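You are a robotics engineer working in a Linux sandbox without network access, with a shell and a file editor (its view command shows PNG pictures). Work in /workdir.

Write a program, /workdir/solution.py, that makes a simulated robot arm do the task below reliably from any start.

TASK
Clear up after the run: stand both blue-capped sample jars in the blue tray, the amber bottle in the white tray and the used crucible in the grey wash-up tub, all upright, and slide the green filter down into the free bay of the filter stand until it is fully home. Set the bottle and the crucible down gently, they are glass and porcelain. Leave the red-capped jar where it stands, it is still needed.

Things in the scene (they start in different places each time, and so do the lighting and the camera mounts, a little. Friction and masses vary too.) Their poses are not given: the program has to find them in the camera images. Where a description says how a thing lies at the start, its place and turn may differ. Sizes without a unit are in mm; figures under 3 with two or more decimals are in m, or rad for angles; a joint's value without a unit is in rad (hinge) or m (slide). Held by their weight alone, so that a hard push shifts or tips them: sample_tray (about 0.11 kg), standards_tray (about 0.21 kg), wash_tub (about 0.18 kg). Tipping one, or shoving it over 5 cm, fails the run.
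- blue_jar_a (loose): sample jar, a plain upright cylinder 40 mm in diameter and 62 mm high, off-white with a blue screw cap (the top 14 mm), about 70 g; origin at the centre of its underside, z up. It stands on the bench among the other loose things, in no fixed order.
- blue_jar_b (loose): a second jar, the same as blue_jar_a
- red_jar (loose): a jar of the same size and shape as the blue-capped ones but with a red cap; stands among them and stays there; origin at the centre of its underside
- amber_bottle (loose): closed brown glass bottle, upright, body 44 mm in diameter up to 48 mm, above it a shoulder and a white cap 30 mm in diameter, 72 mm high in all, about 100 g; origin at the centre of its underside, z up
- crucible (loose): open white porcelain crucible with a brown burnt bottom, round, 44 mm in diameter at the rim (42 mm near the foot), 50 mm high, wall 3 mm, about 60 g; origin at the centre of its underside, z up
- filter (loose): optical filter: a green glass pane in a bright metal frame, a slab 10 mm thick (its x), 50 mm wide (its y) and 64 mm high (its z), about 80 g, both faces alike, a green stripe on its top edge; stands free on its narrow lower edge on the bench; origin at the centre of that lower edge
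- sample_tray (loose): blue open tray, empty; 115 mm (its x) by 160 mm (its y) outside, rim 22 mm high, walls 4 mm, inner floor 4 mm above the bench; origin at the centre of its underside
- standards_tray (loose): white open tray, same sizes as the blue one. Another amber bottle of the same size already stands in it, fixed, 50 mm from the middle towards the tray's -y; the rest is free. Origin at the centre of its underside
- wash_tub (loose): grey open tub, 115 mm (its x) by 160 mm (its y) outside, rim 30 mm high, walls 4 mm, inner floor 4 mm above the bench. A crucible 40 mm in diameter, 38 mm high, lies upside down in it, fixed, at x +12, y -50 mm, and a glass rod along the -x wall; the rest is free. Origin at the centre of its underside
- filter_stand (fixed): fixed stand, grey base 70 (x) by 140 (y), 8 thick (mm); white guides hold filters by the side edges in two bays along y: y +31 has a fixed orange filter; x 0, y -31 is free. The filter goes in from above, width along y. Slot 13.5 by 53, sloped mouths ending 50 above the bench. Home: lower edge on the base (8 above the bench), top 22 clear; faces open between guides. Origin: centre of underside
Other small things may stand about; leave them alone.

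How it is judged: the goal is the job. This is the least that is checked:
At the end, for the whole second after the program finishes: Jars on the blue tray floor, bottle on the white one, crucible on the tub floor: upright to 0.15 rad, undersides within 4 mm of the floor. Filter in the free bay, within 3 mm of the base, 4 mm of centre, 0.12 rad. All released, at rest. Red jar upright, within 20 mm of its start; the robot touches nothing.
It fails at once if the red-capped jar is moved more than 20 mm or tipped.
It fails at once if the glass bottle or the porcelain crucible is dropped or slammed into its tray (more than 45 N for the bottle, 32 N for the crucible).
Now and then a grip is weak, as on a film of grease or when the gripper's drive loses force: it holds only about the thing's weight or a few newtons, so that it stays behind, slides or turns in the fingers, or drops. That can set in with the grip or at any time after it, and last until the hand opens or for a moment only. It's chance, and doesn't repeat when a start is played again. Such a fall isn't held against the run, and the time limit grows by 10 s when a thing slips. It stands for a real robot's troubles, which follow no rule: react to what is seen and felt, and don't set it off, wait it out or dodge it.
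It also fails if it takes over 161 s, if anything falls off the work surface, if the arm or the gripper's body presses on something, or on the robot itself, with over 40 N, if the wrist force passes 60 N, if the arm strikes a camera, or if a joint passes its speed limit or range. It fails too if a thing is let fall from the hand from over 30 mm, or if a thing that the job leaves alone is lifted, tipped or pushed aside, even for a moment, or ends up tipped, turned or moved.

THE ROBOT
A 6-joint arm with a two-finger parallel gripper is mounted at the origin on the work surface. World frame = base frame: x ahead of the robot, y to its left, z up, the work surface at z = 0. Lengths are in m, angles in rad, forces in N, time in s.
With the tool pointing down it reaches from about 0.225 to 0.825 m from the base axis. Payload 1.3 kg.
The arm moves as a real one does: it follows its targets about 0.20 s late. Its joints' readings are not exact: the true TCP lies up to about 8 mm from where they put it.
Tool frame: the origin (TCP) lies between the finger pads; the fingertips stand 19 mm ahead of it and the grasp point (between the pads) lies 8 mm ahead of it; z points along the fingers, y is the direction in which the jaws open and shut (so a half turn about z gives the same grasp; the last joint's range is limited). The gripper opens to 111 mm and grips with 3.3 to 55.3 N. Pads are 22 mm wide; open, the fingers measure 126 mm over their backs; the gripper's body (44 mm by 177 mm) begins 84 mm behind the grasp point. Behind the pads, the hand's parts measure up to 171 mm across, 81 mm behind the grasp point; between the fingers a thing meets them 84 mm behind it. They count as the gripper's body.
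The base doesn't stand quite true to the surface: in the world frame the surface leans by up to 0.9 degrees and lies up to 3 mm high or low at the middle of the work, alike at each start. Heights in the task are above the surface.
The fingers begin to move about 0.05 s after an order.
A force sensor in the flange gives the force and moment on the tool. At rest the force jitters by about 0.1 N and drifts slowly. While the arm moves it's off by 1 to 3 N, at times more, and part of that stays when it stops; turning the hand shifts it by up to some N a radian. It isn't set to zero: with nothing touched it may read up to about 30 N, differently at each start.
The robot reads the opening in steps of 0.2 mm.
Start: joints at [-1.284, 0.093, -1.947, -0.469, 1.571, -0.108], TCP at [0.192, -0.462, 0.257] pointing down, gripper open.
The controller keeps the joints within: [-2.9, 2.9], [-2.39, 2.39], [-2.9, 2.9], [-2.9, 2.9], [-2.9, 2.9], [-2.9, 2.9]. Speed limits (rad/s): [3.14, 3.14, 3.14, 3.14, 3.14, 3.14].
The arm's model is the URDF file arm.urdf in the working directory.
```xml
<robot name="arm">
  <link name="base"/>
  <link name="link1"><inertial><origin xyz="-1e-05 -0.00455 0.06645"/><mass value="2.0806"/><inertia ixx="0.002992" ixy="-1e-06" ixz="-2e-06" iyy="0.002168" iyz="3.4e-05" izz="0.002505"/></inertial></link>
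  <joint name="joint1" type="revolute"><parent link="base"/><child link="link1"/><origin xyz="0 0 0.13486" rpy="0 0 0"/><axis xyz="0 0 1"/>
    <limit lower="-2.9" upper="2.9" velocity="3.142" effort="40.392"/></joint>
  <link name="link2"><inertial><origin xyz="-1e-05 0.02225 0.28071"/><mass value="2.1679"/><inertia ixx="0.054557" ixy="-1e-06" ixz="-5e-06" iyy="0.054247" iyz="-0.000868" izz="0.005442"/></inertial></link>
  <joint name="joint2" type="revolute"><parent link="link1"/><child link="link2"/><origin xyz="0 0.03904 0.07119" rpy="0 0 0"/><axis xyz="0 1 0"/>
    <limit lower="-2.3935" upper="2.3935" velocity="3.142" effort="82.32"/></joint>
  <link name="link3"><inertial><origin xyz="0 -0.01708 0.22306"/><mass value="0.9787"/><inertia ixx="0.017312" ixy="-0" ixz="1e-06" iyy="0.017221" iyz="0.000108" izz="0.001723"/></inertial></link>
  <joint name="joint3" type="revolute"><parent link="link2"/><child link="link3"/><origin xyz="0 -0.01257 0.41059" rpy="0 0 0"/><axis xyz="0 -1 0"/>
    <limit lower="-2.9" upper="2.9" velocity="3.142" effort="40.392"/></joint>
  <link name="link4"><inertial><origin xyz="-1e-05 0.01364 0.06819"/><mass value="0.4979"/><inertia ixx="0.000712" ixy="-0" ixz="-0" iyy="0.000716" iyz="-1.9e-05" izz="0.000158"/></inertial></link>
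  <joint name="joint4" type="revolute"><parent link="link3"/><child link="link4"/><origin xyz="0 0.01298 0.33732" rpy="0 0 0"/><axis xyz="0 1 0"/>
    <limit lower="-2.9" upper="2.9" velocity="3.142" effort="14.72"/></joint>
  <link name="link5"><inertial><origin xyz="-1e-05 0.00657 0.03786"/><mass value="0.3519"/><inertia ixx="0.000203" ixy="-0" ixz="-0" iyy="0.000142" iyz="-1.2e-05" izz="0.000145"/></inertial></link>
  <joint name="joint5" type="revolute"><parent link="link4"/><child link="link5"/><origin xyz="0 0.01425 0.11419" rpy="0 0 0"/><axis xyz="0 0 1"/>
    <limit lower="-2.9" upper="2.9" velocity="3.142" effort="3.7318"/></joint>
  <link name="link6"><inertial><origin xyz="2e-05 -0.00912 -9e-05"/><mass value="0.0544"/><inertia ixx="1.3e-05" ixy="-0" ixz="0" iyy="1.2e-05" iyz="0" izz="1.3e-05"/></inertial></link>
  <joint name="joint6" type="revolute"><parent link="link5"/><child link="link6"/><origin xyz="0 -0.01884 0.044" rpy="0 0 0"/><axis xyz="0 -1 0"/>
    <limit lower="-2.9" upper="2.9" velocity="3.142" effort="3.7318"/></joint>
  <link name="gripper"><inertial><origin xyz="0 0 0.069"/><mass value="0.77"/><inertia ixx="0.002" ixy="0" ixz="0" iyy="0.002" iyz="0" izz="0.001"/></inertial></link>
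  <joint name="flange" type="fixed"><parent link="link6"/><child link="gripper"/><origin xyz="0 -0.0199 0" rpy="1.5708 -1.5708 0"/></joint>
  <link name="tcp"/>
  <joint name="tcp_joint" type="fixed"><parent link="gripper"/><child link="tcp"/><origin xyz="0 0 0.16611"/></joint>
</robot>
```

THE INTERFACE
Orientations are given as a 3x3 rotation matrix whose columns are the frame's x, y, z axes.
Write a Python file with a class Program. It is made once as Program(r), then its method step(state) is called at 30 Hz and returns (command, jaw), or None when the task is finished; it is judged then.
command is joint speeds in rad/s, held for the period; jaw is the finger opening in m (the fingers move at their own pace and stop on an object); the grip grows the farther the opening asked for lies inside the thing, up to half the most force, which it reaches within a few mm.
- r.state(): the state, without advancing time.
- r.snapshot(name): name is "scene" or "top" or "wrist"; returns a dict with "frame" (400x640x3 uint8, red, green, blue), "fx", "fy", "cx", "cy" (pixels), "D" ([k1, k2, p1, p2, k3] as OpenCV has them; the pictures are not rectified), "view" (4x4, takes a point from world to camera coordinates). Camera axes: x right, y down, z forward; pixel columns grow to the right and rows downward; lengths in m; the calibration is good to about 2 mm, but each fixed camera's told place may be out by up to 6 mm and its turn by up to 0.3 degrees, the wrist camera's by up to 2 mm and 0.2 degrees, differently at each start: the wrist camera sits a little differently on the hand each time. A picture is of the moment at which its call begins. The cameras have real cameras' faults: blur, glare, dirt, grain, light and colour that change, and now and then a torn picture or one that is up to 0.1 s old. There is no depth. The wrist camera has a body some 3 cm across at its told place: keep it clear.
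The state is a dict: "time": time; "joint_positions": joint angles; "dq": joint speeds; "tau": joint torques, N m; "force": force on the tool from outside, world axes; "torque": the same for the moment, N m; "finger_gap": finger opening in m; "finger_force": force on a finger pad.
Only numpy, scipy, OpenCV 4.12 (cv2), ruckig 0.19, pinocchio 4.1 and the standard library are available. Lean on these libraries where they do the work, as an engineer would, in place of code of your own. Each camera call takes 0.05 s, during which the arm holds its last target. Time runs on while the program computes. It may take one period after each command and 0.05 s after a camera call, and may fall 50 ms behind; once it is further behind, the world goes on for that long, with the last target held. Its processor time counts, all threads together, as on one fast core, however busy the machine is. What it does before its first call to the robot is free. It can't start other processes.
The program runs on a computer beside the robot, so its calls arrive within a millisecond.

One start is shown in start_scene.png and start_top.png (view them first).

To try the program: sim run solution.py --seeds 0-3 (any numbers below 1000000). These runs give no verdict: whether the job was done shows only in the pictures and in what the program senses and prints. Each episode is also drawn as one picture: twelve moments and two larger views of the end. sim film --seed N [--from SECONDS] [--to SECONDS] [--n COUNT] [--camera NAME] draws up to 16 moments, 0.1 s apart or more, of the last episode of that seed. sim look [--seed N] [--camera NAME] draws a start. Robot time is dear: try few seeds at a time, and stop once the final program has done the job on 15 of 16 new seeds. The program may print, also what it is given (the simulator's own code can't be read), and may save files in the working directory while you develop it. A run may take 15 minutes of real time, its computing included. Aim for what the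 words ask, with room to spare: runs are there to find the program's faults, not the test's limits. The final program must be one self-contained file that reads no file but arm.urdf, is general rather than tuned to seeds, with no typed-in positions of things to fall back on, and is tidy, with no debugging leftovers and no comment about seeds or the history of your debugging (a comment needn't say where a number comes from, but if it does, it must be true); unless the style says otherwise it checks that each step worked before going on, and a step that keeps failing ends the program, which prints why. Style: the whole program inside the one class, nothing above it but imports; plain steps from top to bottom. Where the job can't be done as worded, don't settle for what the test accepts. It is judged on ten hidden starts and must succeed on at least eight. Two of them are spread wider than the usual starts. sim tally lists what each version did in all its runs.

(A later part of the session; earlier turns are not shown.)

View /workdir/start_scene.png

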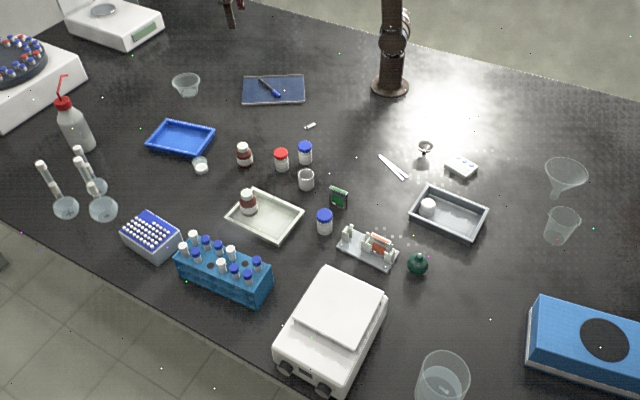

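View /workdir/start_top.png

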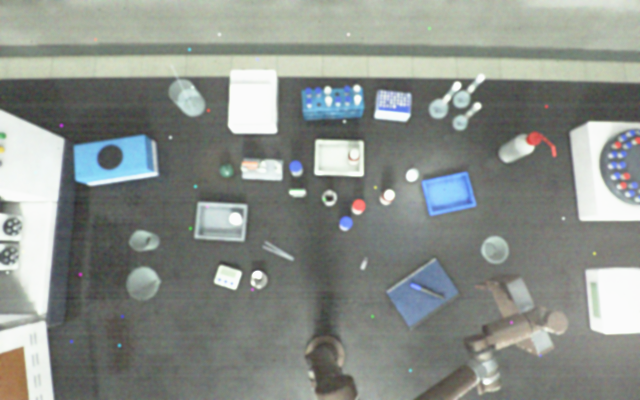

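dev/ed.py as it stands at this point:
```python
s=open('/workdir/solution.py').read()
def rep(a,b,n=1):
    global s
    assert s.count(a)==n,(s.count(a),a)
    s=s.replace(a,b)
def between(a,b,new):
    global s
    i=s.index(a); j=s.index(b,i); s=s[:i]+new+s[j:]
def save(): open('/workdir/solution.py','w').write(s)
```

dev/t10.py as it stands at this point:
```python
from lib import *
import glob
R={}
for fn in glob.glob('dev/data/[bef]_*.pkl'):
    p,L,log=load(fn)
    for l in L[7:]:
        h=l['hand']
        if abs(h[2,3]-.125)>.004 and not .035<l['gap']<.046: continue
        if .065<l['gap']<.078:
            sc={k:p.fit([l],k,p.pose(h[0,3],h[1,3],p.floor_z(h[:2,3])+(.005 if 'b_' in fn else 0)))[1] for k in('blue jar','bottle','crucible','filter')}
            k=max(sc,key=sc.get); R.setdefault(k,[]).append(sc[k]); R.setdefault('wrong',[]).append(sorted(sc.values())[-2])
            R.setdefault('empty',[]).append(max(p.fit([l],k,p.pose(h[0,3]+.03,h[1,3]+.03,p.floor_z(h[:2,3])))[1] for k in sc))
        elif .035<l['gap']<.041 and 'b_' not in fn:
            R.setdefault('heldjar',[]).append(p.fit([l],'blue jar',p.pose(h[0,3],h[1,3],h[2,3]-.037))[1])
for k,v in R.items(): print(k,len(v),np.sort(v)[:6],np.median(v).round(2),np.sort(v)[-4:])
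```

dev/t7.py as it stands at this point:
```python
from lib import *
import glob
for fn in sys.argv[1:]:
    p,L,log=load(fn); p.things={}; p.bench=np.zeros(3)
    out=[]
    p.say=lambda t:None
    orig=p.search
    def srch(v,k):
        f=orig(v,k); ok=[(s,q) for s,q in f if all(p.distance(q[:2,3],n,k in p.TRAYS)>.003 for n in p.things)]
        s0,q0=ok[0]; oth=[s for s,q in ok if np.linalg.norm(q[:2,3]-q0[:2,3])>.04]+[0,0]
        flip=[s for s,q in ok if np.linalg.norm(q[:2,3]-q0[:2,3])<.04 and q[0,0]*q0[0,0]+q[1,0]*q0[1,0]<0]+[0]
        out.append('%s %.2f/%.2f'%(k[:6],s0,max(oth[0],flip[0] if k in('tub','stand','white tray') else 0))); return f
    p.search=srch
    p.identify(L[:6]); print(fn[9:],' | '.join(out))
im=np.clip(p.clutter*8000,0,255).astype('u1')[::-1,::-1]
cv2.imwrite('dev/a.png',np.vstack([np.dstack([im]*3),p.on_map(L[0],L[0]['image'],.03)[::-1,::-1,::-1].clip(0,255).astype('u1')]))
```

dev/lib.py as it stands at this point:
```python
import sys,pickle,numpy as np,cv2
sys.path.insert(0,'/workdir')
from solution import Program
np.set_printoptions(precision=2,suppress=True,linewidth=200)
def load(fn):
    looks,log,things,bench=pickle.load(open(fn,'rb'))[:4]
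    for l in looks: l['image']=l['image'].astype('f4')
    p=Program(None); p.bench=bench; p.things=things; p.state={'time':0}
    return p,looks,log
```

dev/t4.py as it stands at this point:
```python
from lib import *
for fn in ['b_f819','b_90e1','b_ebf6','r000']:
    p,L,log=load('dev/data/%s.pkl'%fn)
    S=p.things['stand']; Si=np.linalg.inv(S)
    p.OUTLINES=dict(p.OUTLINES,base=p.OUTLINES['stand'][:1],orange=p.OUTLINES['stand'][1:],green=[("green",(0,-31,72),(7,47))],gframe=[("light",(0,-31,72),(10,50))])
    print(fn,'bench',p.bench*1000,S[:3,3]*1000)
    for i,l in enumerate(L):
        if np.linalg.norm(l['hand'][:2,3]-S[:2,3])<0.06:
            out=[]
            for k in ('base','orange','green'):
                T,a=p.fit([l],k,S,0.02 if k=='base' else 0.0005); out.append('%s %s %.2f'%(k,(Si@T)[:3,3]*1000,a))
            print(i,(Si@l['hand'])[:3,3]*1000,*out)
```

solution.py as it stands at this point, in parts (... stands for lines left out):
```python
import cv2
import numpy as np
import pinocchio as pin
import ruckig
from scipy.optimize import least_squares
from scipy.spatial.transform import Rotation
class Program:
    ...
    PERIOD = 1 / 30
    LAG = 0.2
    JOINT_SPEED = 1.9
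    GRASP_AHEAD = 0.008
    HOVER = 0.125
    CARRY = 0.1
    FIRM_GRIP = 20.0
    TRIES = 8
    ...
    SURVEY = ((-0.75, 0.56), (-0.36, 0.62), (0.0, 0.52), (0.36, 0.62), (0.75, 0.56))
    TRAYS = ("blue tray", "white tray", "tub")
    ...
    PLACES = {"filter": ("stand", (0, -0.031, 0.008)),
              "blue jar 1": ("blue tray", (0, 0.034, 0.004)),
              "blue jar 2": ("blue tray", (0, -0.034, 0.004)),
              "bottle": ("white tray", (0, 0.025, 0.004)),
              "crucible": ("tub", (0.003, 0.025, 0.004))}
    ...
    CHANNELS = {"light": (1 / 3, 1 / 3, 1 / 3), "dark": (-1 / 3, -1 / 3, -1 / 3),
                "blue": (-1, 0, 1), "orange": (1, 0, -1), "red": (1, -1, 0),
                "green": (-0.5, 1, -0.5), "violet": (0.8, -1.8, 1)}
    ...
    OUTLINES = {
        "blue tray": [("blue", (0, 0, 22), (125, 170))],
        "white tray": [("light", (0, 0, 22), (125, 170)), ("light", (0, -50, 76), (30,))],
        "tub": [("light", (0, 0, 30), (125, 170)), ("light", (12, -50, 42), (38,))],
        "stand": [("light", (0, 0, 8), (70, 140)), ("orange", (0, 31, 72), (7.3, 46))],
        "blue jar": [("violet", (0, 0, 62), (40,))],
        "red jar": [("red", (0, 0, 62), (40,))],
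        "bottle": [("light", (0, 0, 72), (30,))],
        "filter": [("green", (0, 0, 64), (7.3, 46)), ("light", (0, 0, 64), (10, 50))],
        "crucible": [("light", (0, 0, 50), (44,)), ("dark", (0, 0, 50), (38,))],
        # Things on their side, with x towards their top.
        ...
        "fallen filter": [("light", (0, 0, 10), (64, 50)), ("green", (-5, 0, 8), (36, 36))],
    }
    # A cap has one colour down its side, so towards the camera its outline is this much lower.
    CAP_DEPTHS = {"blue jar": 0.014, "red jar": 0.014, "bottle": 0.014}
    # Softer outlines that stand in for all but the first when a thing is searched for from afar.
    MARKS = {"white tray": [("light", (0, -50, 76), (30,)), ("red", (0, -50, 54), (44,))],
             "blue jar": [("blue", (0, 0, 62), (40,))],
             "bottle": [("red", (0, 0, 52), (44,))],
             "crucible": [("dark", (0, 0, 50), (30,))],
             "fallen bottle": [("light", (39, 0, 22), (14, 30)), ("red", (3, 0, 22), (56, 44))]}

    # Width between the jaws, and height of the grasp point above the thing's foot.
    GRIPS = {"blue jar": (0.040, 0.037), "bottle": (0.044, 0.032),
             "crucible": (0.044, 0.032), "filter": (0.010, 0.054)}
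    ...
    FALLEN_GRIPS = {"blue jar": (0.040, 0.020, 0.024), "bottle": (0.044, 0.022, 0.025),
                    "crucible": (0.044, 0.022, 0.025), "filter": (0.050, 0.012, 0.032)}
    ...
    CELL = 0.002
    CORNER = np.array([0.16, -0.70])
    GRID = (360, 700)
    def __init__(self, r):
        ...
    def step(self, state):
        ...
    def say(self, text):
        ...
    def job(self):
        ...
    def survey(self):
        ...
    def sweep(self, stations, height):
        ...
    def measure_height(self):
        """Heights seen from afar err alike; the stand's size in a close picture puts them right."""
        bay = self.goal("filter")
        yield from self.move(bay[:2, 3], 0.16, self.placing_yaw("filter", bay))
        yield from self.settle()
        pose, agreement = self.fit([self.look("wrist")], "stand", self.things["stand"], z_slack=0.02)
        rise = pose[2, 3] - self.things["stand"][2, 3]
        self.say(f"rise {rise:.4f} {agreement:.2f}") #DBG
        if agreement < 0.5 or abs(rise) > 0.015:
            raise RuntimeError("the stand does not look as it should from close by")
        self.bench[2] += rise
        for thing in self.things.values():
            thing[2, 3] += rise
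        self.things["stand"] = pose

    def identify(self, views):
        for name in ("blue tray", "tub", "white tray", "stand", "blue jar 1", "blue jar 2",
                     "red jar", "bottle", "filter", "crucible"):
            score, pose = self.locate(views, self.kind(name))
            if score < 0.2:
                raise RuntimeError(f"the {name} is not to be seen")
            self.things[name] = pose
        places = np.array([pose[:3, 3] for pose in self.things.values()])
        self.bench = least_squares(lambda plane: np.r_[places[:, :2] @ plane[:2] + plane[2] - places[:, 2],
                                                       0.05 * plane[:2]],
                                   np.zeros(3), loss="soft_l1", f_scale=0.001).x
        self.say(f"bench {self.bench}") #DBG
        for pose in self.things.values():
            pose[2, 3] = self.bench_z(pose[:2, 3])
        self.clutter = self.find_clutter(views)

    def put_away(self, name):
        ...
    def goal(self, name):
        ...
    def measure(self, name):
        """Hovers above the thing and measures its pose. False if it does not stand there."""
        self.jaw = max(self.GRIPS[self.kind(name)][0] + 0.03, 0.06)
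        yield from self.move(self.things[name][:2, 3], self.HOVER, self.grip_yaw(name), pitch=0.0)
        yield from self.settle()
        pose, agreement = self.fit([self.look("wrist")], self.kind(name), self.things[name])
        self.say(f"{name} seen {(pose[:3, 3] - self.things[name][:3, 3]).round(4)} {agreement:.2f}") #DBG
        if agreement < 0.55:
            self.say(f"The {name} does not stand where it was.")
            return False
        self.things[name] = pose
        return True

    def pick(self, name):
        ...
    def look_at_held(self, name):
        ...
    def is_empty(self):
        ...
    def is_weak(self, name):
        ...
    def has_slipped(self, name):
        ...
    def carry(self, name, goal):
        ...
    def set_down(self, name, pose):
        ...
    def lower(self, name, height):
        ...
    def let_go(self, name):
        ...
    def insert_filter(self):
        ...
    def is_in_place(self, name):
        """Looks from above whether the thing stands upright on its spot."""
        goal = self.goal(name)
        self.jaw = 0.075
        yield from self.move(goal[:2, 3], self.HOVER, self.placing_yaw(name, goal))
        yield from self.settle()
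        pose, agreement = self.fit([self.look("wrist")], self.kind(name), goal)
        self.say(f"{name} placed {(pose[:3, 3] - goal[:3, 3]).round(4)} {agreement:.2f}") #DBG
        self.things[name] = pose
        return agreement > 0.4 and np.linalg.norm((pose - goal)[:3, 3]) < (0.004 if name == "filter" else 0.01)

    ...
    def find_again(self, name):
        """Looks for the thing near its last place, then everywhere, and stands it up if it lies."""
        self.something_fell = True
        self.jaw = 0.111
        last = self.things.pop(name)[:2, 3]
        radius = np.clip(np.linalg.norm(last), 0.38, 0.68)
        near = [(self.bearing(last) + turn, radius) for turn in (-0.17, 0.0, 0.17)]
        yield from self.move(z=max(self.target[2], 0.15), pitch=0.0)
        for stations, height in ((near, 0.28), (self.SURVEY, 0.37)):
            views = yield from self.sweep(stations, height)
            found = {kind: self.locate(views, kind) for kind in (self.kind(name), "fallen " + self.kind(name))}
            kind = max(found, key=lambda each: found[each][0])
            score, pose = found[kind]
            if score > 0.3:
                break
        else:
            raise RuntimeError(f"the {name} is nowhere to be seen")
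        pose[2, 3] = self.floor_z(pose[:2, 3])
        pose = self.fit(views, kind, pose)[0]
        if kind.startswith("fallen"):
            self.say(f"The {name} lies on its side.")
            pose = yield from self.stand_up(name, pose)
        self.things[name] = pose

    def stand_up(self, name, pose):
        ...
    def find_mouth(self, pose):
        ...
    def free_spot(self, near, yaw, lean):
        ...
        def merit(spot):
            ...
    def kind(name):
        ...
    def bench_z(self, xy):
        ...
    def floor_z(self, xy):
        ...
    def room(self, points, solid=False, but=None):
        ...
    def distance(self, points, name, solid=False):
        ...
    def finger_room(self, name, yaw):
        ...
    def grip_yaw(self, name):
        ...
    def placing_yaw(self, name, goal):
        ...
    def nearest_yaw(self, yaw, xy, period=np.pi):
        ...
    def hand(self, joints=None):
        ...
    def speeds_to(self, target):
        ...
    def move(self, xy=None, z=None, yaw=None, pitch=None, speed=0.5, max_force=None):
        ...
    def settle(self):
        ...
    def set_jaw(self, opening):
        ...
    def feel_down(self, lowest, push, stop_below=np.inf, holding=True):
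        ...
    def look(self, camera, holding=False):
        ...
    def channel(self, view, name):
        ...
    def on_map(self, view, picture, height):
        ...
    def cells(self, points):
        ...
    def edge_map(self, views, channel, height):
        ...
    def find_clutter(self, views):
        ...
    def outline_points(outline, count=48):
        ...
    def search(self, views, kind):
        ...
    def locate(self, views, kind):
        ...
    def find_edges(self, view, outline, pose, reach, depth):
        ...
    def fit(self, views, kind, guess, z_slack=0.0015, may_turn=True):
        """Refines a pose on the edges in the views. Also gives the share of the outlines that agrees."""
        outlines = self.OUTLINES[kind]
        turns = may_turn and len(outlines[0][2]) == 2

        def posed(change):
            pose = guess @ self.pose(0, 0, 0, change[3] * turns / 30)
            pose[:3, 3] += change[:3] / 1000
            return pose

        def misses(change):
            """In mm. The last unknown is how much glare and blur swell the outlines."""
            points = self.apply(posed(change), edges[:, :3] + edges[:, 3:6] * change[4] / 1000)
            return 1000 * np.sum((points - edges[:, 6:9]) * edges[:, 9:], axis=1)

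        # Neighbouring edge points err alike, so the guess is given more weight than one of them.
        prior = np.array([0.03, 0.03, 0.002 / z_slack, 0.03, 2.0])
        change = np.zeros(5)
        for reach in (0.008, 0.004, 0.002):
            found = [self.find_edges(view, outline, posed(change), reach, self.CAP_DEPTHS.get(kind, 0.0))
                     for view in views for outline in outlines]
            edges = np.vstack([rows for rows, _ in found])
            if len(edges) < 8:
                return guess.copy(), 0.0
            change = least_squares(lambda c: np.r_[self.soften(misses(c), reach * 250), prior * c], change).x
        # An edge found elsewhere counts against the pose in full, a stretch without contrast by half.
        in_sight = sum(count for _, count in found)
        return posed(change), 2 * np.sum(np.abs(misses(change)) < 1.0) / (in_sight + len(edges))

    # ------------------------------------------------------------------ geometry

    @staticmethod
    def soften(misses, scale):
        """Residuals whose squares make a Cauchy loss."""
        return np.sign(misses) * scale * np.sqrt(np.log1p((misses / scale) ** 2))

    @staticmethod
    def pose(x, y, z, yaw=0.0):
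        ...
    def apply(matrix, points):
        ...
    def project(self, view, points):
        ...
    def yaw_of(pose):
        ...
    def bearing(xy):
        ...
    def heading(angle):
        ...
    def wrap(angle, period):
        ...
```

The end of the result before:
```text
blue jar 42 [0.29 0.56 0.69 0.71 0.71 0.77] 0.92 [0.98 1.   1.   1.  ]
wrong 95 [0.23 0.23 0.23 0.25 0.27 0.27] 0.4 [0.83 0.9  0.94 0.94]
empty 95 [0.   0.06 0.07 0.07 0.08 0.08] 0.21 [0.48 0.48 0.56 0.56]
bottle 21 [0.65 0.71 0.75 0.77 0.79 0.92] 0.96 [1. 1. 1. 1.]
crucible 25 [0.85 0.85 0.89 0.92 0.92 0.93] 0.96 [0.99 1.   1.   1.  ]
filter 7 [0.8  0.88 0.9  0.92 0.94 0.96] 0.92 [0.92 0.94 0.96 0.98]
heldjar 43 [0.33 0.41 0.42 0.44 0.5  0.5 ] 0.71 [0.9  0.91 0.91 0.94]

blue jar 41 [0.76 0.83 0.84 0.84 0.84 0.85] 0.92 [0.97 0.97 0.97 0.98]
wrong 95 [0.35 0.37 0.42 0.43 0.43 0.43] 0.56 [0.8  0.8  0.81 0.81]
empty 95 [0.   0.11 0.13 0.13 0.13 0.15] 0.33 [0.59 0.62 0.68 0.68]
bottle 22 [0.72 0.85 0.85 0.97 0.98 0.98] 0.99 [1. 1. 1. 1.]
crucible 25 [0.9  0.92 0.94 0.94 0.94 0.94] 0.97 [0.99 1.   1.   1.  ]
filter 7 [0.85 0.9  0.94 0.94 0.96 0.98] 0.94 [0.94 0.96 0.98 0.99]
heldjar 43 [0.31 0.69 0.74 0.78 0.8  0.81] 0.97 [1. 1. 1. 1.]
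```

```bash
cd /workdir/dev; python - <<'E'
from ed import *
rep('''        # An edge found elsewhere''','''        change[4] = np.clip(change[4], -0.8, 0.8)
        # An edge found elsewhere''')
save()
E
cd ..; python dev/t10.py; sed -i "s/for l in looks: l\['image'\]=l\['image'\].astype('f4')/for l in looks: l['image']=l['image'].astype('f4'); l['camera']=l['cam']/" dev/lib.py;  python dev/t7.py dev/data/[ef]_*.pkl
```

```text
blue jar 41 [0.76 0.83 0.84 0.84 0.84 0.85] 0.92 [0.97 0.97 0.97 0.98]
wrong 95 [0.35 0.37 0.42 0.43 0.43 0.43] 0.56 [0.8  0.8  0.81 0.81]
empty 95 [0.   0.11 0.13 0.13 0.13 0.15] 0.33 [0.59 0.62 0.68 0.68]
bottle 22 [0.72 0.85 0.85 0.97 0.98 0.98] 0.99 [1. 1. 1. 1.]
crucible 25 [0.9  0.92 0.94 0.94 0.94 0.94] 0.97 [0.99 1.   1.   1.  ]
filter 7 [0.85 0.9  0.94 0.94 0.96 0.98] 0.94 [0.94 0.96 0.98 0.99]
heldjar 43 [0.31 0.69 0.74 0.78 0.8  0.81] 0.97 [1. 1. 1. 1.]
e_3ee3.pkl blue t 0.88/0.42 | tub 0.75/0.30 | white  0.57/0.06 | stand 0.82/0.43 | blue j 0.87/0.84 | blue j 0.84/0.40 | red ja 0.86/0.28 | bottle 0.34/0.20 | filter 0.59/0.21 | crucib 0.46/0.25
e_84db.pkl blue t 0.71/0.35 | tub 0.55/0.32 | white  0.52/0.12 | stand 0.70/0.43 | blue j 0.77/0.64 | blue j 0.64/0.27 | red ja 0.79/0.17 | bottle 0.35/0.10 | filter 0.60/0.18 | crucib 0.35/0.21
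f_1bb5.pkl blue t 0.83/0.43 | tub 0.75/0.29 | white  0.43/0.19 | stand 0.68/0.34 | blue j 0.82/0.73 | blue j 0.73/0.38 | red ja 0.83/0.30 | bottle 0.32/0.21 | filter 0.50/0.20 | crucib 0.57/0.19
f_3609.pkl blue t 0.81/0.38 | tub 0.74/0.30 | white  0.54/0.14 | stand 0.77/0.50 | blue j 0.77/0.73 | blue j 0.73/0.41 | red ja 0.89/0.30 | bottle 0.46/0.18 | filter 0.64/0.32 | crucib 0.68/0.08
f_5ced.pkl blue t 0.82/0.43 | tub 0.63/0.26 | white  0.47/0.10 | stand 0.73/0.48 | blue j 0.76/0.73 | blue j 0.76/0.34 | red ja 0.87/0.32 | bottle 0.31/0.20 | filter 0.59/0.21 | crucib 0.45/0.02
f_67c8.pkl blue t 0.87/0.43 | tub 0.63/0.30 | white  0.52/0.09 | stand 0.74/0.52 | blue j 0.78/0.76 | blue j 0.76/0.41 | red ja 0.86/0.26 | bottle 0.37/0.14 | filter 0.39/0.20 | crucib 0.64/0.27
```

```bash
cd /workdir/dev; python - <<'E'
from ed import *
between('        change[4] = np.clip(change[4]','\n    # ------------------------------------------------------------------ geometry','''        return posed(change), np.sum(np.abs(misses(change)) < 1.0) / sum(count for _, count in found)
''')
save()
E
cd ..; python dev/t10.py; cat > dev/t11.py <<'E'
from lib import *
# upright models on fallen things and bottle-in-tray cases
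for fn,k,t in(('e_3ee3','blue jar',34.9),('e_3ee3','filter',125.2),('e_84db','bottle',67.4),('e_84db','crucible',121.3)):
    p,L,log=load('dev/data/%s.pkl'%fn); l=min(L,key=lambda l:abs(l['t']-t)); h=l['hand']
    print(k,np.sort([p.fit([l],k,p.pose(h[0,3]+dx,h[1,3]+dy,p.bench_z(h[:2,3]),p.yaw_of(h)+np.pi/2))[1] for dx in np.arange(-.04,.041,.01) for dy in np.arange(-.04,.041,.01)])[-12:])
E
python dev/t11.py
```

```text
blue jar 41 [0.65 0.75 0.77 0.79 0.79 0.79] 0.9 [0.96 0.96 0.96 0.98]
wrong 95 [0.23 0.23 0.29 0.29 0.29 0.31] 0.42 [0.73 0.75 0.75 0.75]
empty 95 [0.   0.06 0.07 0.07 0.07 0.08] 0.21 [0.46 0.52 0.54 0.56]
bottle 22 [0.6  0.75 0.79 0.96 0.96 0.98] 0.98 [1. 1. 1. 1.]
crucible 25 [0.85 0.85 0.89 0.92 0.92 0.93] 0.96 [0.99 1.   1.   1.  ]
filter 7 [0.8  0.88 0.9  0.92 0.94 0.96] 0.92 [0.92 0.94 0.96 0.98]
heldjar 43 [0.21 0.62 0.66 0.67 0.7  0.71] 0.97 [1. 1. 1. 1.]
blue jar [0.17 0.17 0.19 0.19 0.23 0.23 0.25 0.29 0.31 0.31 0.33 0.35]
filter [0.21 0.21 0.23 0.23 0.24 0.24 0.24 0.25 0.25 0.27 0.28 0.33]
bottle [0.33 0.33 0.33 0.35 0.38 0.4  0.4  0.4  0.48 0.52 0.52 0.65]
crucible [0.15 0.16 0.16 0.17 0.19 0.21 0.22 0.22 0.23 0.23 0.24 0.24]
```

```bash
cd /workdir; cat > dev/t12.py <<'E'
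from lib import *
import glob
D=[load(fn) for fn in glob.glob('dev/data/[ef]_*.pkl')]
for marks in ([("red",(0,0,52),(44,))],[("red",(0,0,44),(44,))],[("red",(0,0,40),(44,))],[("red",(0,0,48),(46,))],[("red",(0,0,44),(48,))]):
    out=[]
    for p,L,log in D:
        p.MARKS=dict(p.MARKS,bottle=marks); p.things={}; p.bench=np.zeros(3); p.say=lambda t:None
        f=p.search(L[:6],'bottle')
        out.append(' '.join('%.2f'%(s*(.5+p.fit(L[1:6],'bottle',q,.005)[1])) for s,q in f[:4]))
    print(marks,out)
E
python dev/t12.py
```

```text
[('red', (0, 0, 52), (44,))] ['0.33 0.40 0.39 0.18', '0.41 0.63 0.50 0.17', '0.45 0.45 0.36 0.17', '0.39 0.46 0.43 0.10', '0.37 0.50 0.47 0.11', '0.51 0.76 0.60 0.09']
[('red', (0, 0, 44), (44,))] ['0.40 0.30 0.45 0.15', '0.38 0.66 0.69 0.20', '0.42 0.50 0.53 0.15', '0.35 0.57 0.52 0.19', '0.34 0.51 0.59 0.11', '0.84 0.46 0.72 0.16']
[('red', (0, 0, 40), (44,))] ['0.47 0.38 0.28 0.15', '0.65 0.36 0.73 0.18', '0.38 0.55 0.55 0.14', '0.32 0.61 0.53 0.19', '0.60 0.49 0.31 0.11', '0.76 0.83 0.43 0.16']
[('red', (0, 0, 48), (46,))] ['0.32 0.41 0.45 0.14', '0.39 0.66 0.67 0.19', '0.44 0.50 0.45 0.16', '0.37 0.51 0.54 0.17', '0.36 0.52 0.56 0.11', '0.49 0.82 0.69 0.12']
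[('red', (0, 0, 44), (48,))] ['0.48 0.39 0.29 0.14', '0.78 0.66 0.37 0.19', '0.40 0.51 0.53 0.14', '0.33 0.62 0.53 0.18', '0.61 0.51 0.33 0.11', '0.76 0.83 0.45 0.15']
```

```bash
cd /workdir/dev; python - <<'E'
from ed import *
rep('"bottle": [("red", (0, 0, 52), (44,))]','"bottle": [("red", (0, 0, 44), (44,))]')
rep('agreement < 0.55','agreement < 0.5')
rep('return agreement > 0.4 and','return agreement > 0.42 and')
rep('''            if score < 0.2:''','''            if score < 0.15:''')
rep('if score > 0.3:','if score > 0.28:')
save()
E
cd ..; sed -n 1,480p solution.py
```

```text
import cv2
import numpy as np
import pinocchio as pin
import ruckig
from scipy.optimize import least_squares
from scipy.spatial.transform import Rotation


class Program:
    """Clears the bench: jars, bottle and crucible to their trays, the filter into its stand.

    The job is one generator (job) that yields joint speeds; step takes one value per period.
    A hand pose is (x, y, z, yaw, pitch) of the grasp point; a thing's pose is a 4x4 matrix.
    """

    PERIOD = 1 / 30
    LAG = 0.2
    JOINT_SPEED = 1.9
    GRASP_AHEAD = 0.008
    HOVER = 0.125
    CARRY = 0.1
    FIRM_GRIP = 20.0
    TRIES = 8

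    # The hand's stations for looking over the bench: (bearing, distance from the base).
    SURVEY = ((-0.75, 0.56), (-0.36, 0.62), (0.0, 0.52), (0.36, 0.62), (0.75, 0.56))

    TRAYS = ("blue tray", "white tray", "tub")

    # Where each thing goes: its holder and the spot in the holder's frame.
    PLACES = {"filter": ("stand", (0, -0.031, 0.008)),
              "blue jar 1": ("blue tray", (0, 0.034, 0.004)),
              "blue jar 2": ("blue tray", (0, -0.034, 0.004)),
              "bottle": ("white tray", (0, 0.025, 0.004)),
              "crucible": ("tub", (0.003, 0.025, 0.004))}

    # Colour channels, as weights on red, green and blue.
    CHANNELS = {"light": (1 / 3, 1 / 3, 1 / 3), "dark": (-1 / 3, -1 / 3, -1 / 3),
                "blue": (-1, 0, 1), "orange": (1, 0, -1), "red": (1, -1, 0),
                "green": (-0.5, 1, -0.5), "violet": (0.8, -1.8, 1)}

    # A thing is known by level outlines: (channel that is higher inside, centre, size), in mm.
    # One size is a circle, two a rectangle. The trays' rims show a lip 5 mm wide.
    OUTLINES = {
        "blue tray": [("blue", (0, 0, 22), (125, 170))],
        "white tray": [("light", (0, 0, 22), (125, 170)), ("light", (0, -50, 76), (30,))],
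        "tub": [("light", (0, 0, 30), (125, 170)), ("light", (12, -50, 42), (38,))],
        "stand": [("light", (0, 0, 8), (70, 140)), ("orange", (0, 31, 72), (7.3, 46))],
        "blue jar": [("violet", (0, 0, 62), (40,))],
        "red jar": [("red", (0, 0, 62), (40,))],
        "bottle": [("light", (0, 0, 72), (30,))],
        "filter": [("green", (0, 0, 64), (7.3, 46)), ("light", (0, 0, 64), (10, 50))],
        "crucible": [("light", (0, 0, 50), (44,)), ("dark", (0, 0, 50), (38,))],
        # Things on their side, with x towards their top.
        "fallen blue jar": [("light", (0, 0, 20), (48, 40)), ("violet", (31, 0, 20), (14, 40))],
        "fallen bottle": [("light", (0, 0, 22), (23, 44)), ("light", (39, 0, 22), (14, 30))],
        "fallen crucible": [("light", (0, 0, 22), (50, 43))],
        "fallen filter": [("light", (0, 0, 10), (64, 50)), ("green", (-5, 0, 8), (36, 36))],
    }
    # A cap has one colour down its side, so towards the camera its outline is this much lower.
    CAP_DEPTHS = {"blue jar": 0.014, "red jar": 0.014, "bottle": 0.014}
    # Softer outlines that stand in for all but the first when a thing is searched for from afar.
    MARKS = {"white tray": [("light", (0, -50, 76), (30,)), ("red", (0, -50, 54), (44,))],
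             "blue jar": [("blue", (0, 0, 62), (40,))],
             "bottle": [("red", (0, 0, 44), (44,))],
             "crucible": [("dark", (0, 0, 50), (30,))],
             "fallen bottle": [("light", (39, 0, 22), (14, 30)), ("red", (3, 0, 22), (56, 44))]}

    # Width between the jaws, and height of the grasp point above the thing's foot.
    GRIPS = {"blue jar": (0.040, 0.037), "bottle": (0.044, 0.032),
             "crucible": (0.044, 0.032), "filter": (0.010, 0.054)}
    # For a fallen thing: width between the jaws, height of the grasp point, and the foot's -x.
    FALLEN_GRIPS = {"blue jar": (0.040, 0.020, 0.024), "bottle": (0.044, 0.022, 0.025),
                    "crucible": (0.044, 0.022, 0.025), "filter": (0.050, 0.012, 0.032)}

    # The map of the bench on which things are searched for.
    CELL = 0.002
    CORNER = np.array([0.16, -0.70])
    GRID = (360, 700)

    def __init__(self, r):
        cv2.setNumThreads(1)
        self.robot = r
        self.model = pin.buildModelFromUrdf("arm.urdf")
        self.data = self.model.createData()
        self.tcp = self.model.getFrameId("tcp")
        self.jaw = 0.0
        self.bench = np.zeros(3)
        self.clutter = np.ones(self.GRID)
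        self.things = {}
        self.something_fell = False
        self.steps = self.job()

    def step(self, state):
        self.state = state
        try:
            return next(self.steps), self.jaw
        except StopIteration:
            self.say("Job done.")
        except RuntimeError as reason:
            self.say(f"Stopped: {reason}")
        return None

    def say(self, text):
        print(f"[{self.state['time']:5.1f} s] {text}")

    # ------------------------------------------------------------------ the job

    def job(self):
        self.joints = np.array(self.state["joint_positions"])
        hand = self.hand()
        self.target = np.r_[hand[:3, 3], self.yaw_of(hand), 0.0]
        yield from self.survey()
        yield from self.measure_height()
        waiting = list(self.PLACES)
        while waiting:
            name = max(waiting, key=lambda each: min(self.finger_room(each, self.grip_yaw(each)), 0.012))
            yield from self.put_away(name)
            waiting.remove(name)
        if self.something_fell:
            for name in self.PLACES:
                if not (yield from self.is_in_place(name)):
                    yield from self.put_away(name)
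        yield from self.move(z=0.2)
        yield from self.settle()

    def survey(self):
        """Finds everything, from the top camera and a sweep of the wrist camera."""
        views = [self.look("top")]
        views += yield from self.sweep(self.SURVEY[:1], 0.37)
        # The arm's target was not known at the start; now that it has moved, the readings tell it.
        self.joints = np.array(self.state["joint_positions"])
        views += yield from self.sweep(self.SURVEY[1:], 0.37)
        self.identify(views)

    def sweep(self, stations, height):
        views = []
        for bearing, radius in stations:
            yield from self.move(radius * self.heading(bearing), height, bearing)
            yield from self.settle()
            views.append(self.look("wrist"))
        return views

    def measure_height(self):
        """Heights seen from afar err alike; the stand's size in a close picture puts them right."""
        bay = self.goal("filter")
        yield from self.move(bay[:2, 3], 0.16, self.placing_yaw("filter", bay))
        yield from self.settle()
        pose, agreement = self.fit([self.look("wrist")], "stand", self.things["stand"], z_slack=0.02)
        rise = pose[2, 3] - self.things["stand"][2, 3]
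        self.say(f"rise {rise:.4f} {agreement:.2f}") #DBG
        if agreement < 0.5 or abs(rise) > 0.015:
            raise RuntimeError("the stand does not look as it should from close by")
        self.bench[2] += rise
        for thing in self.things.values():
            thing[2, 3] += rise
        self.things["stand"] = pose

    def identify(self, views):
        for name in ("blue tray", "tub", "white tray", "stand", "blue jar 1", "blue jar 2",
                     "red jar", "bottle", "filter", "crucible"):
            score, pose = self.locate(views, self.kind(name))
            if score < 0.15:
                raise RuntimeError(f"the {name} is not to be seen")
            self.things[name] = pose
        places = np.array([pose[:3, 3] for pose in self.things.values()])
        self.bench = least_squares(lambda plane: np.r_[places[:, :2] @ plane[:2] + plane[2] - places[:, 2],
                                                       0.05 * plane[:2]],
                                   np.zeros(3), loss="soft_l1", f_scale=0.001).x
        self.say(f"bench {self.bench}") #DBG
        for pose in self.things.values():
            pose[2, 3] = self.bench_z(pose[:2, 3])
        self.clutter = self.find_clutter(views)

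    def put_away(self, name):
        for _ in range(self.TRIES):
            if not (yield from self.measure(name)):
                yield from self.find_again(name)
                continue
            rest = self.things[name].copy()
            if not (yield from self.pick(name)):
                continue
            if not (yield from self.carry(name, self.goal(name))):
                continue
            if name != "filter":
                yield from self.set_down(name, self.goal(name))
            elif not (yield from self.insert_filter()):
                if (yield from self.carry(name, rest)):
                    yield from self.set_down(name, rest)
                continue
            if (yield from self.is_in_place(name)):
                self.say(f"The {name} is in place.")
                return
        raise RuntimeError(f"the {name} could not be put away in {self.TRIES} tries")

    def goal(self, name):
        holder, spot = self.PLACES[name]
        return self.things[holder] @ self.pose(*spot)

    def measure(self, name):
        """Hovers above the thing and measures its pose. False if it does not stand there."""
        self.jaw = max(self.GRIPS[self.kind(name)][0] + 0.03, 0.06)
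        yield from self.move(self.things[name][:2, 3], self.HOVER, self.grip_yaw(name), pitch=0.0)
        yield from self.settle()
        pose, agreement = self.fit([self.look("wrist")], self.kind(name), self.things[name])
        self.say(f"{name} seen {(pose[:3, 3] - self.things[name][:3, 3]).round(4)} {agreement:.2f}") #DBG
        if agreement < 0.5:
            self.say(f"The {name} does not stand where it was.")
            return False
        self.things[name] = pose
        return True

    def pick(self, name):
        """Grips the thing and lifts it. True if it came along; if not, it is left standing."""
        pose = self.things[name]
        width, grip = self.GRIPS[self.kind(name)]
        height = pose[2, 3] + grip
        self.jaw = width + 0.022
        yield from self.move(pose[:2, 3], self.HOVER - 0.015, self.grip_yaw(name) if name == "filter" else None)
        if not (yield from self.move(z=height, speed=0.1, max_force=12)):
            self.say(f"The fingers met something on the way to the {name}.")
            yield from self.move(z=self.HOVER)
            return False
        yield from self.settle()
        yield from self.set_jaw(0.0)

        # The jaws have centred and squared it; the camera tells the rest of how it sits in the hand.
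        hand = self.hand()
        offset = self.apply(np.linalg.inv(hand), pose[:3, 3])
        self.held = self.pose(offset[0], 0, offset[2], np.pi / 2) @ np.diag([1, -1, -1, 1])
        self.held, self.held_agreement = self.look_at_held(name)
        self.say(f"held {self.held[:3, 3]}") #DBG
        if abs(self.state["finger_gap"] - width) > 0.004 or self.is_weak(name):
            yield from self.let_go(name)
            return False

        yield from self.move(z=height + 0.012, speed=0.1)
        yield from self.settle()
        if self.has_slipped(name) or self.is_weak(name):
            yield from self.lower(name, height)
            return False
        yield from self.move(z=height + self.CARRY, speed=0.25)
        return True

    def look_at_held(self, name):
        """The held thing's pose in the hand, and how well the picture agrees with it."""
        view = self.look("wrist", holding=True)
        pose, agreement = self.fit([view], self.kind(name), self.hand() @ self.held, may_turn=False)
        return np.linalg.inv(self.hand()) @ pose, agreement

    def is_empty(self):
        return self.state["finger_gap"] < 0.004

    def is_weak(self, name):
        weak = self.state["finger_force"] < self.FIRM_GRIP
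        if weak:
            self.say(f"The grip on the {name} is weak ({self.state['finger_force']:.0f} N).")
        return weak

    def has_slipped(self, name):
        """Whether the thing has left the fingers or moved in them since it was gripped."""
        held, agreement = self.look_at_held(name)
        shift = np.linalg.norm((held - self.held)[:3, 3])
        self.say(f"  in hand {(held - self.held)[:3, 3].round(4)} {agreement:.2f} gap {self.state['finger_gap']:.4f} f {self.state['finger_force']:.1f}") #DBG
        slipped = (self.is_empty() or agreement < 0.4 * self.held_agreement
                   or shift > (0.0015 if name == "filter" else 0.0035))
        if slipped:
            self.say(f"The {name} has slipped in the fingers.")
        return slipped

    def carry(self, name, goal):
        """Takes the thing to above a pose, passing by the red jar, not over it. False if it fell."""
        yaw = self.placing_yaw(name, goal)
        start, red = self.target[:2], self.things["red jar"][:2, 3]
        way = goal[:2, 3] - start
        share = (red - start) @ way / max(way @ way, 1e-6)
        aside = start + share * way - red
        stops = [(goal[:2, 3], yaw)]
        if 0.1 < share < 1 and np.linalg.norm(aside) < 0.06:
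            stops.insert(0, (red + 0.08 * aside / np.linalg.norm(aside),
                             self.target[3] + share * (yaw - self.target[3])))
        for xy, turn in stops:
            for speeds in self.move(xy, None, turn, speed=0.3):
                if not self.is_empty():
                    self.things[name][:2, 3] = self.hand()[:2, 3]
                yield speeds
        yield from self.settle()
        if self.is_empty():
            self.say(f"The {name} has fallen from the fingers.")
            yield from self.find_again(name)
            return False
        self.things[name] = goal.copy()
        return True

    def set_down(self, name, pose):
        """Stands the thing down below the hand; if it has slipped, it may hang a good deal lower."""
        height = pose[2, 3] + self.GRIPS[self.kind(name)][1]
        margin = 0.045 if self.has_slipped(name) else 0.01
        if not (yield from self.move(z=height + margin, speed=0.13, max_force=10)):
            self.say(f"The {name} met something early.")
            yield from self.move(z=self.target[2] + 0.01)
        yield from self.settle()
        yield from self.lower(name, height)

    def lower(self, name, height):
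        """Creeps down until the thing stands, as it should with the hand at this height, and lets go."""
        yield from self.feel_down(height - 0.007, 2.5)
        self.say(f"touch {self.hand()[2, 3] - height:.4f}") #DBG
        if self.hand()[2, 3] > height + 0.045 and not self.is_empty():
            raise RuntimeError(f"something is in the way of the {name}")
        yield from self.let_go(name)

    def let_go(self, name):
        yield from self.set_jaw(self.GRIPS[self.kind(name)][0] + 0.022)
        yield from self.move(z=max(self.HOVER, self.target[2]), speed=0.25)

    def insert_filter(self):
        """Lines the filter up with the bay and feels it down the slot. False if it is still in hand."""
        grip = self.GRIPS["filter"][1]
        for _ in range(2):
            sag = 0.018 if self.has_slipped("filter") else 0.0
            for _ in range(2):
                self.things["stand"], agreement = self.fit([self.look("wrist")], "stand", self.things["stand"])
                if agreement < 0.4:
                    raise RuntimeError("the stand is not to be seen from above it")
                bay, held = self.goal("filter"), self.hand() @ self.held
                home = bay[2, 3] + grip
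                miss = bay[:2, 3] - held[:2, 3]
                turn = self.wrap(self.yaw_of(bay) - self.yaw_of(held), np.pi)
                self.say(f"stand {bay[:3, 3].round(4)} {agreement:.2f} miss {miss.round(4)} {turn:.3f}") #DBG
                yield from self.move(self.target[:2] + miss, home + 0.05 + sag, self.target[3] + turn, speed=0.1)
                yield from self.settle()
            yield from self.feel_down(home - 0.007, 5.0, stop_below=home + 0.006 + sag)
            self.say(f"touch {self.hand()[2, 3] - home:.4f} moved {(self.hand() @ self.held)[:2, 3] - bay[:2, 3]}") #DBG
            if self.is_empty() or self.hand()[2, 3] < home + 0.006 + sag:
                yield from self.let_go("filter")
                return True
            self.say("The filter stuck on its way down.")
            yield from self.move(z=home + self.CARRY, speed=0.08)
            yield from self.settle()
        return False

    def is_in_place(self, name):
        """Looks from above whether the thing stands upright on its spot."""
        goal = self.goal(name)
        self.jaw = 0.075
        yield from self.move(goal[:2, 3], self.HOVER, self.placing_yaw(name, goal))
        yield from self.settle()
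        pose, agreement = self.fit([self.look("wrist")], self.kind(name), goal)
        self.say(f"{name} placed {(pose[:3, 3] - goal[:3, 3]).round(4)} {agreement:.2f}") #DBG
        self.things[name] = pose
        return agreement > 0.42 and np.linalg.norm((pose - goal)[:3, 3]) < (0.004 if name == "filter" else 0.01)

    # ------------------------------------------------------------------ after a fall

    def find_again(self, name):
        """Looks for the thing near its last place, then everywhere, and stands it up if it lies."""
        self.something_fell = True
        self.jaw = 0.111
        last = self.things.pop(name)[:2, 3]
        radius = np.clip(np.linalg.norm(last), 0.38, 0.68)
        near = [(self.bearing(last) + turn, radius) for turn in (-0.17, 0.0, 0.17)]
        yield from self.move(z=max(self.target[2], 0.15), pitch=0.0)
        for stations, height in ((near, 0.28), (self.SURVEY, 0.37)):
            views = yield from self.sweep(stations, height)
            found = {kind: self.locate(views, kind) for kind in (self.kind(name), "fallen " + self.kind(name))}
            kind = max(found, key=lambda each: found[each][0])
            score, pose = found[kind]
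            if score > 0.28:
                break
        else:
            raise RuntimeError(f"the {name} is nowhere to be seen")
        pose[2, 3] = self.floor_z(pose[:2, 3])
        pose = self.fit(views, kind, pose)[0]
        if kind.startswith("fallen"):
            self.say(f"The {name} lies on its side.")
            pose = yield from self.stand_up(name, pose)
        self.things[name] = pose

    def stand_up(self, name, pose):
        """Grips a fallen thing with the hand leaning towards its top, gives it a quarter turn and
        stands it on a free spot. Returns where it should now be."""
        kind = self.kind(name)
        width, grip, foot = self.FALLEN_GRIPS[kind]
        if kind == "crucible":
            pose = yield from self.find_mouth(pose)
        yaw = self.nearest_yaw(self.yaw_of(pose), pose[:2, 3], 2 * np.pi)
        lean = np.sign(np.cos(yaw - self.yaw_of(pose)))
        yield from self.move(pose[:2, 3], self.HOVER, yaw)
        yield from self.settle()
        pose = self.fit([self.look("wrist")], "fallen " + kind, pose)[0]
        yaw += self.wrap(self.yaw_of(pose) - yaw, np.pi)
        self.say(f"fallen {pose[:3, 3]} {yaw:.2f} {lean}") #DBG

        self.jaw = width + 0.016
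        yield from self.move(self.apply(pose, np.array([0.004, 0, 0]))[:2], None, yaw, lean * np.pi / 6)
        yield from self.move(z=pose[2, 3] + grip + 0.01, speed=0.1, max_force=10)
        yield from self.settle()
        yield from self.feel_down(pose[2, 3] + grip, 2.5, holding=False)
        yield from self.move(z=max(self.target[2], self.hand()[2, 3] + 0.0005))
        self.say(f"down {self.hand()[2, 3] - pose[2, 3]:.4f}") #DBG
        yield from self.set_jaw(0.0)
        gripped = abs(self.state["finger_gap"] - width) < 0.005 and not self.is_weak(name)
        if not gripped:
            yield from self.set_jaw(width + 0.016)
        yield from self.move(z=self.HOVER + 0.01, speed=0.15)

        spot = self.pose(*pose[:3, 3])
        if gripped and not self.is_empty():
            spot = self.free_spot(pose[:2, 3], yaw, lean)
            yield from self.move(spot[:2, 3], None, self.nearest_yaw(self.yaw_of(spot), spot[:2, 3], 2 * np.pi),
                                 -lean * np.pi / 3)
            yield from self.move(z=spot[2, 3] + foot + 0.012, speed=0.1, max_force=10)
            yield from self.settle()
            yield from self.feel_down(spot[2, 3] + foot - 0.008, 2.5)
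            self.say(f"stood {self.hand()[2, 3] - spot[2, 3] - foot:.4f} at {spot[:2, 3]}") #DBG
            yield from self.set_jaw(width + 0.022)
            yield from self.move(z=self.HOVER + 0.01, speed=0.15)
            if kind == "filter":
                spot = spot @ self.pose(lean * 0.011, 0, 0)
        return spot

    def find_mouth(self, pose):
        """Looks at both ends of the fallen crucible and turns its pose so that x is towards the
        open one, which is the darker."""
        ends = [pose, pose @ self.pose(0, 0, 0, np.pi)]
        face = np.array([(0.025, y, z) for y in (-0.008, 0, 0.008) for z in (0.02, 0.026, 0.032)])
        yaw = self.nearest_yaw(self.yaw_of(pose) + np.pi / 2, pose[:2, 3])
        shades = []
        for end in ends:
            yield from self.move(end[:2, 3] + 0.14 * end[:2, 0] - 0.05 * self.heading(yaw), self.HOVER, yaw)
            yield from self.settle()
            view = self.look("wrist")
            pixels = np.float32(self.project(view, self.apply(end, face)))[None]
            shades.append(cv2.remap(self.channel(view, "light"), pixels, None, cv2.INTER_LINEAR).mean())
        self.say(f"mouth {shades}") #DBG
        return ends[int(np.argmin(shades))]

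    def free_spot(self, near, yaw, lean):
        """A pose on the bench with room for a thing and, to one side, for the leaning hand."""
        footprint = np.array([(x, y) for x in (-0.035, 0, 0.035) for y in (-0.045, 0, 0.045)]
                             + [(-lean * x, y) for x in (0.07, 0.1, 0.13) for y in np.linspace(-0.09, 0.09, 7)])
        side = np.copysign(np.pi / 2, yaw - self.bearing(near))
        spots = [self.pose(*radius * self.heading(bearing), 0, bearing + turn) for turn in (side, -side)
                 for radius in np.arange(0.40, 0.62, 0.025) for bearing in np.arange(-0.6, 0.6, 0.06)]

        def merit(spot):
            room = self.room(spot[:2, 3] + footprint @ spot[:2, :2].T, solid=True)
            return (min(room[:9].min(), 0.025) + np.minimum(room[9:], 0.015).mean() + min(room[9:].min(), 0.015)
                    - 0.01 * np.linalg.norm(spot[:2, 3] - near))

        spot = max(spots, key=merit)
        spot[2, 3] = self.bench_z(spot[:2, 3])
        return spot

    # ------------------------------------------------------------------ room for the fingers

    @staticmethod
    def kind(name):
        return name.rstrip(" 12")

    def bench_z(self, xy):
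        return self.bench[:2] @ xy + self.bench[2]

    def floor_z(self, xy):
        in_tray = any(self.distance(xy, tray, solid=True) == 0 for tray in self.TRAYS)
        return self.bench_z(xy) + 0.004 * in_tray

    def room(self, points, solid=False, but=None):
        """How far points (x, y) lie from all things but one, and from the clutter."""
        return np.min([self.distance(points, name, solid) for name in self.things if name != but]
                      + [self.clutter[self.cells(points)] + 0.005], axis=0)

    def distance(self, points, name, solid=False):
        """How far points (x, y) lie outside the named thing, seen from above."""
        pose = self.things[name]
        local = (points - pose[:2, 3]) @ pose[:2, :2]
        distances = []
        for _, centre, size in self.OUTLINES[self.kind(name)]:
            offset = np.abs(local - np.array(centre[:2]) / 1000)
```

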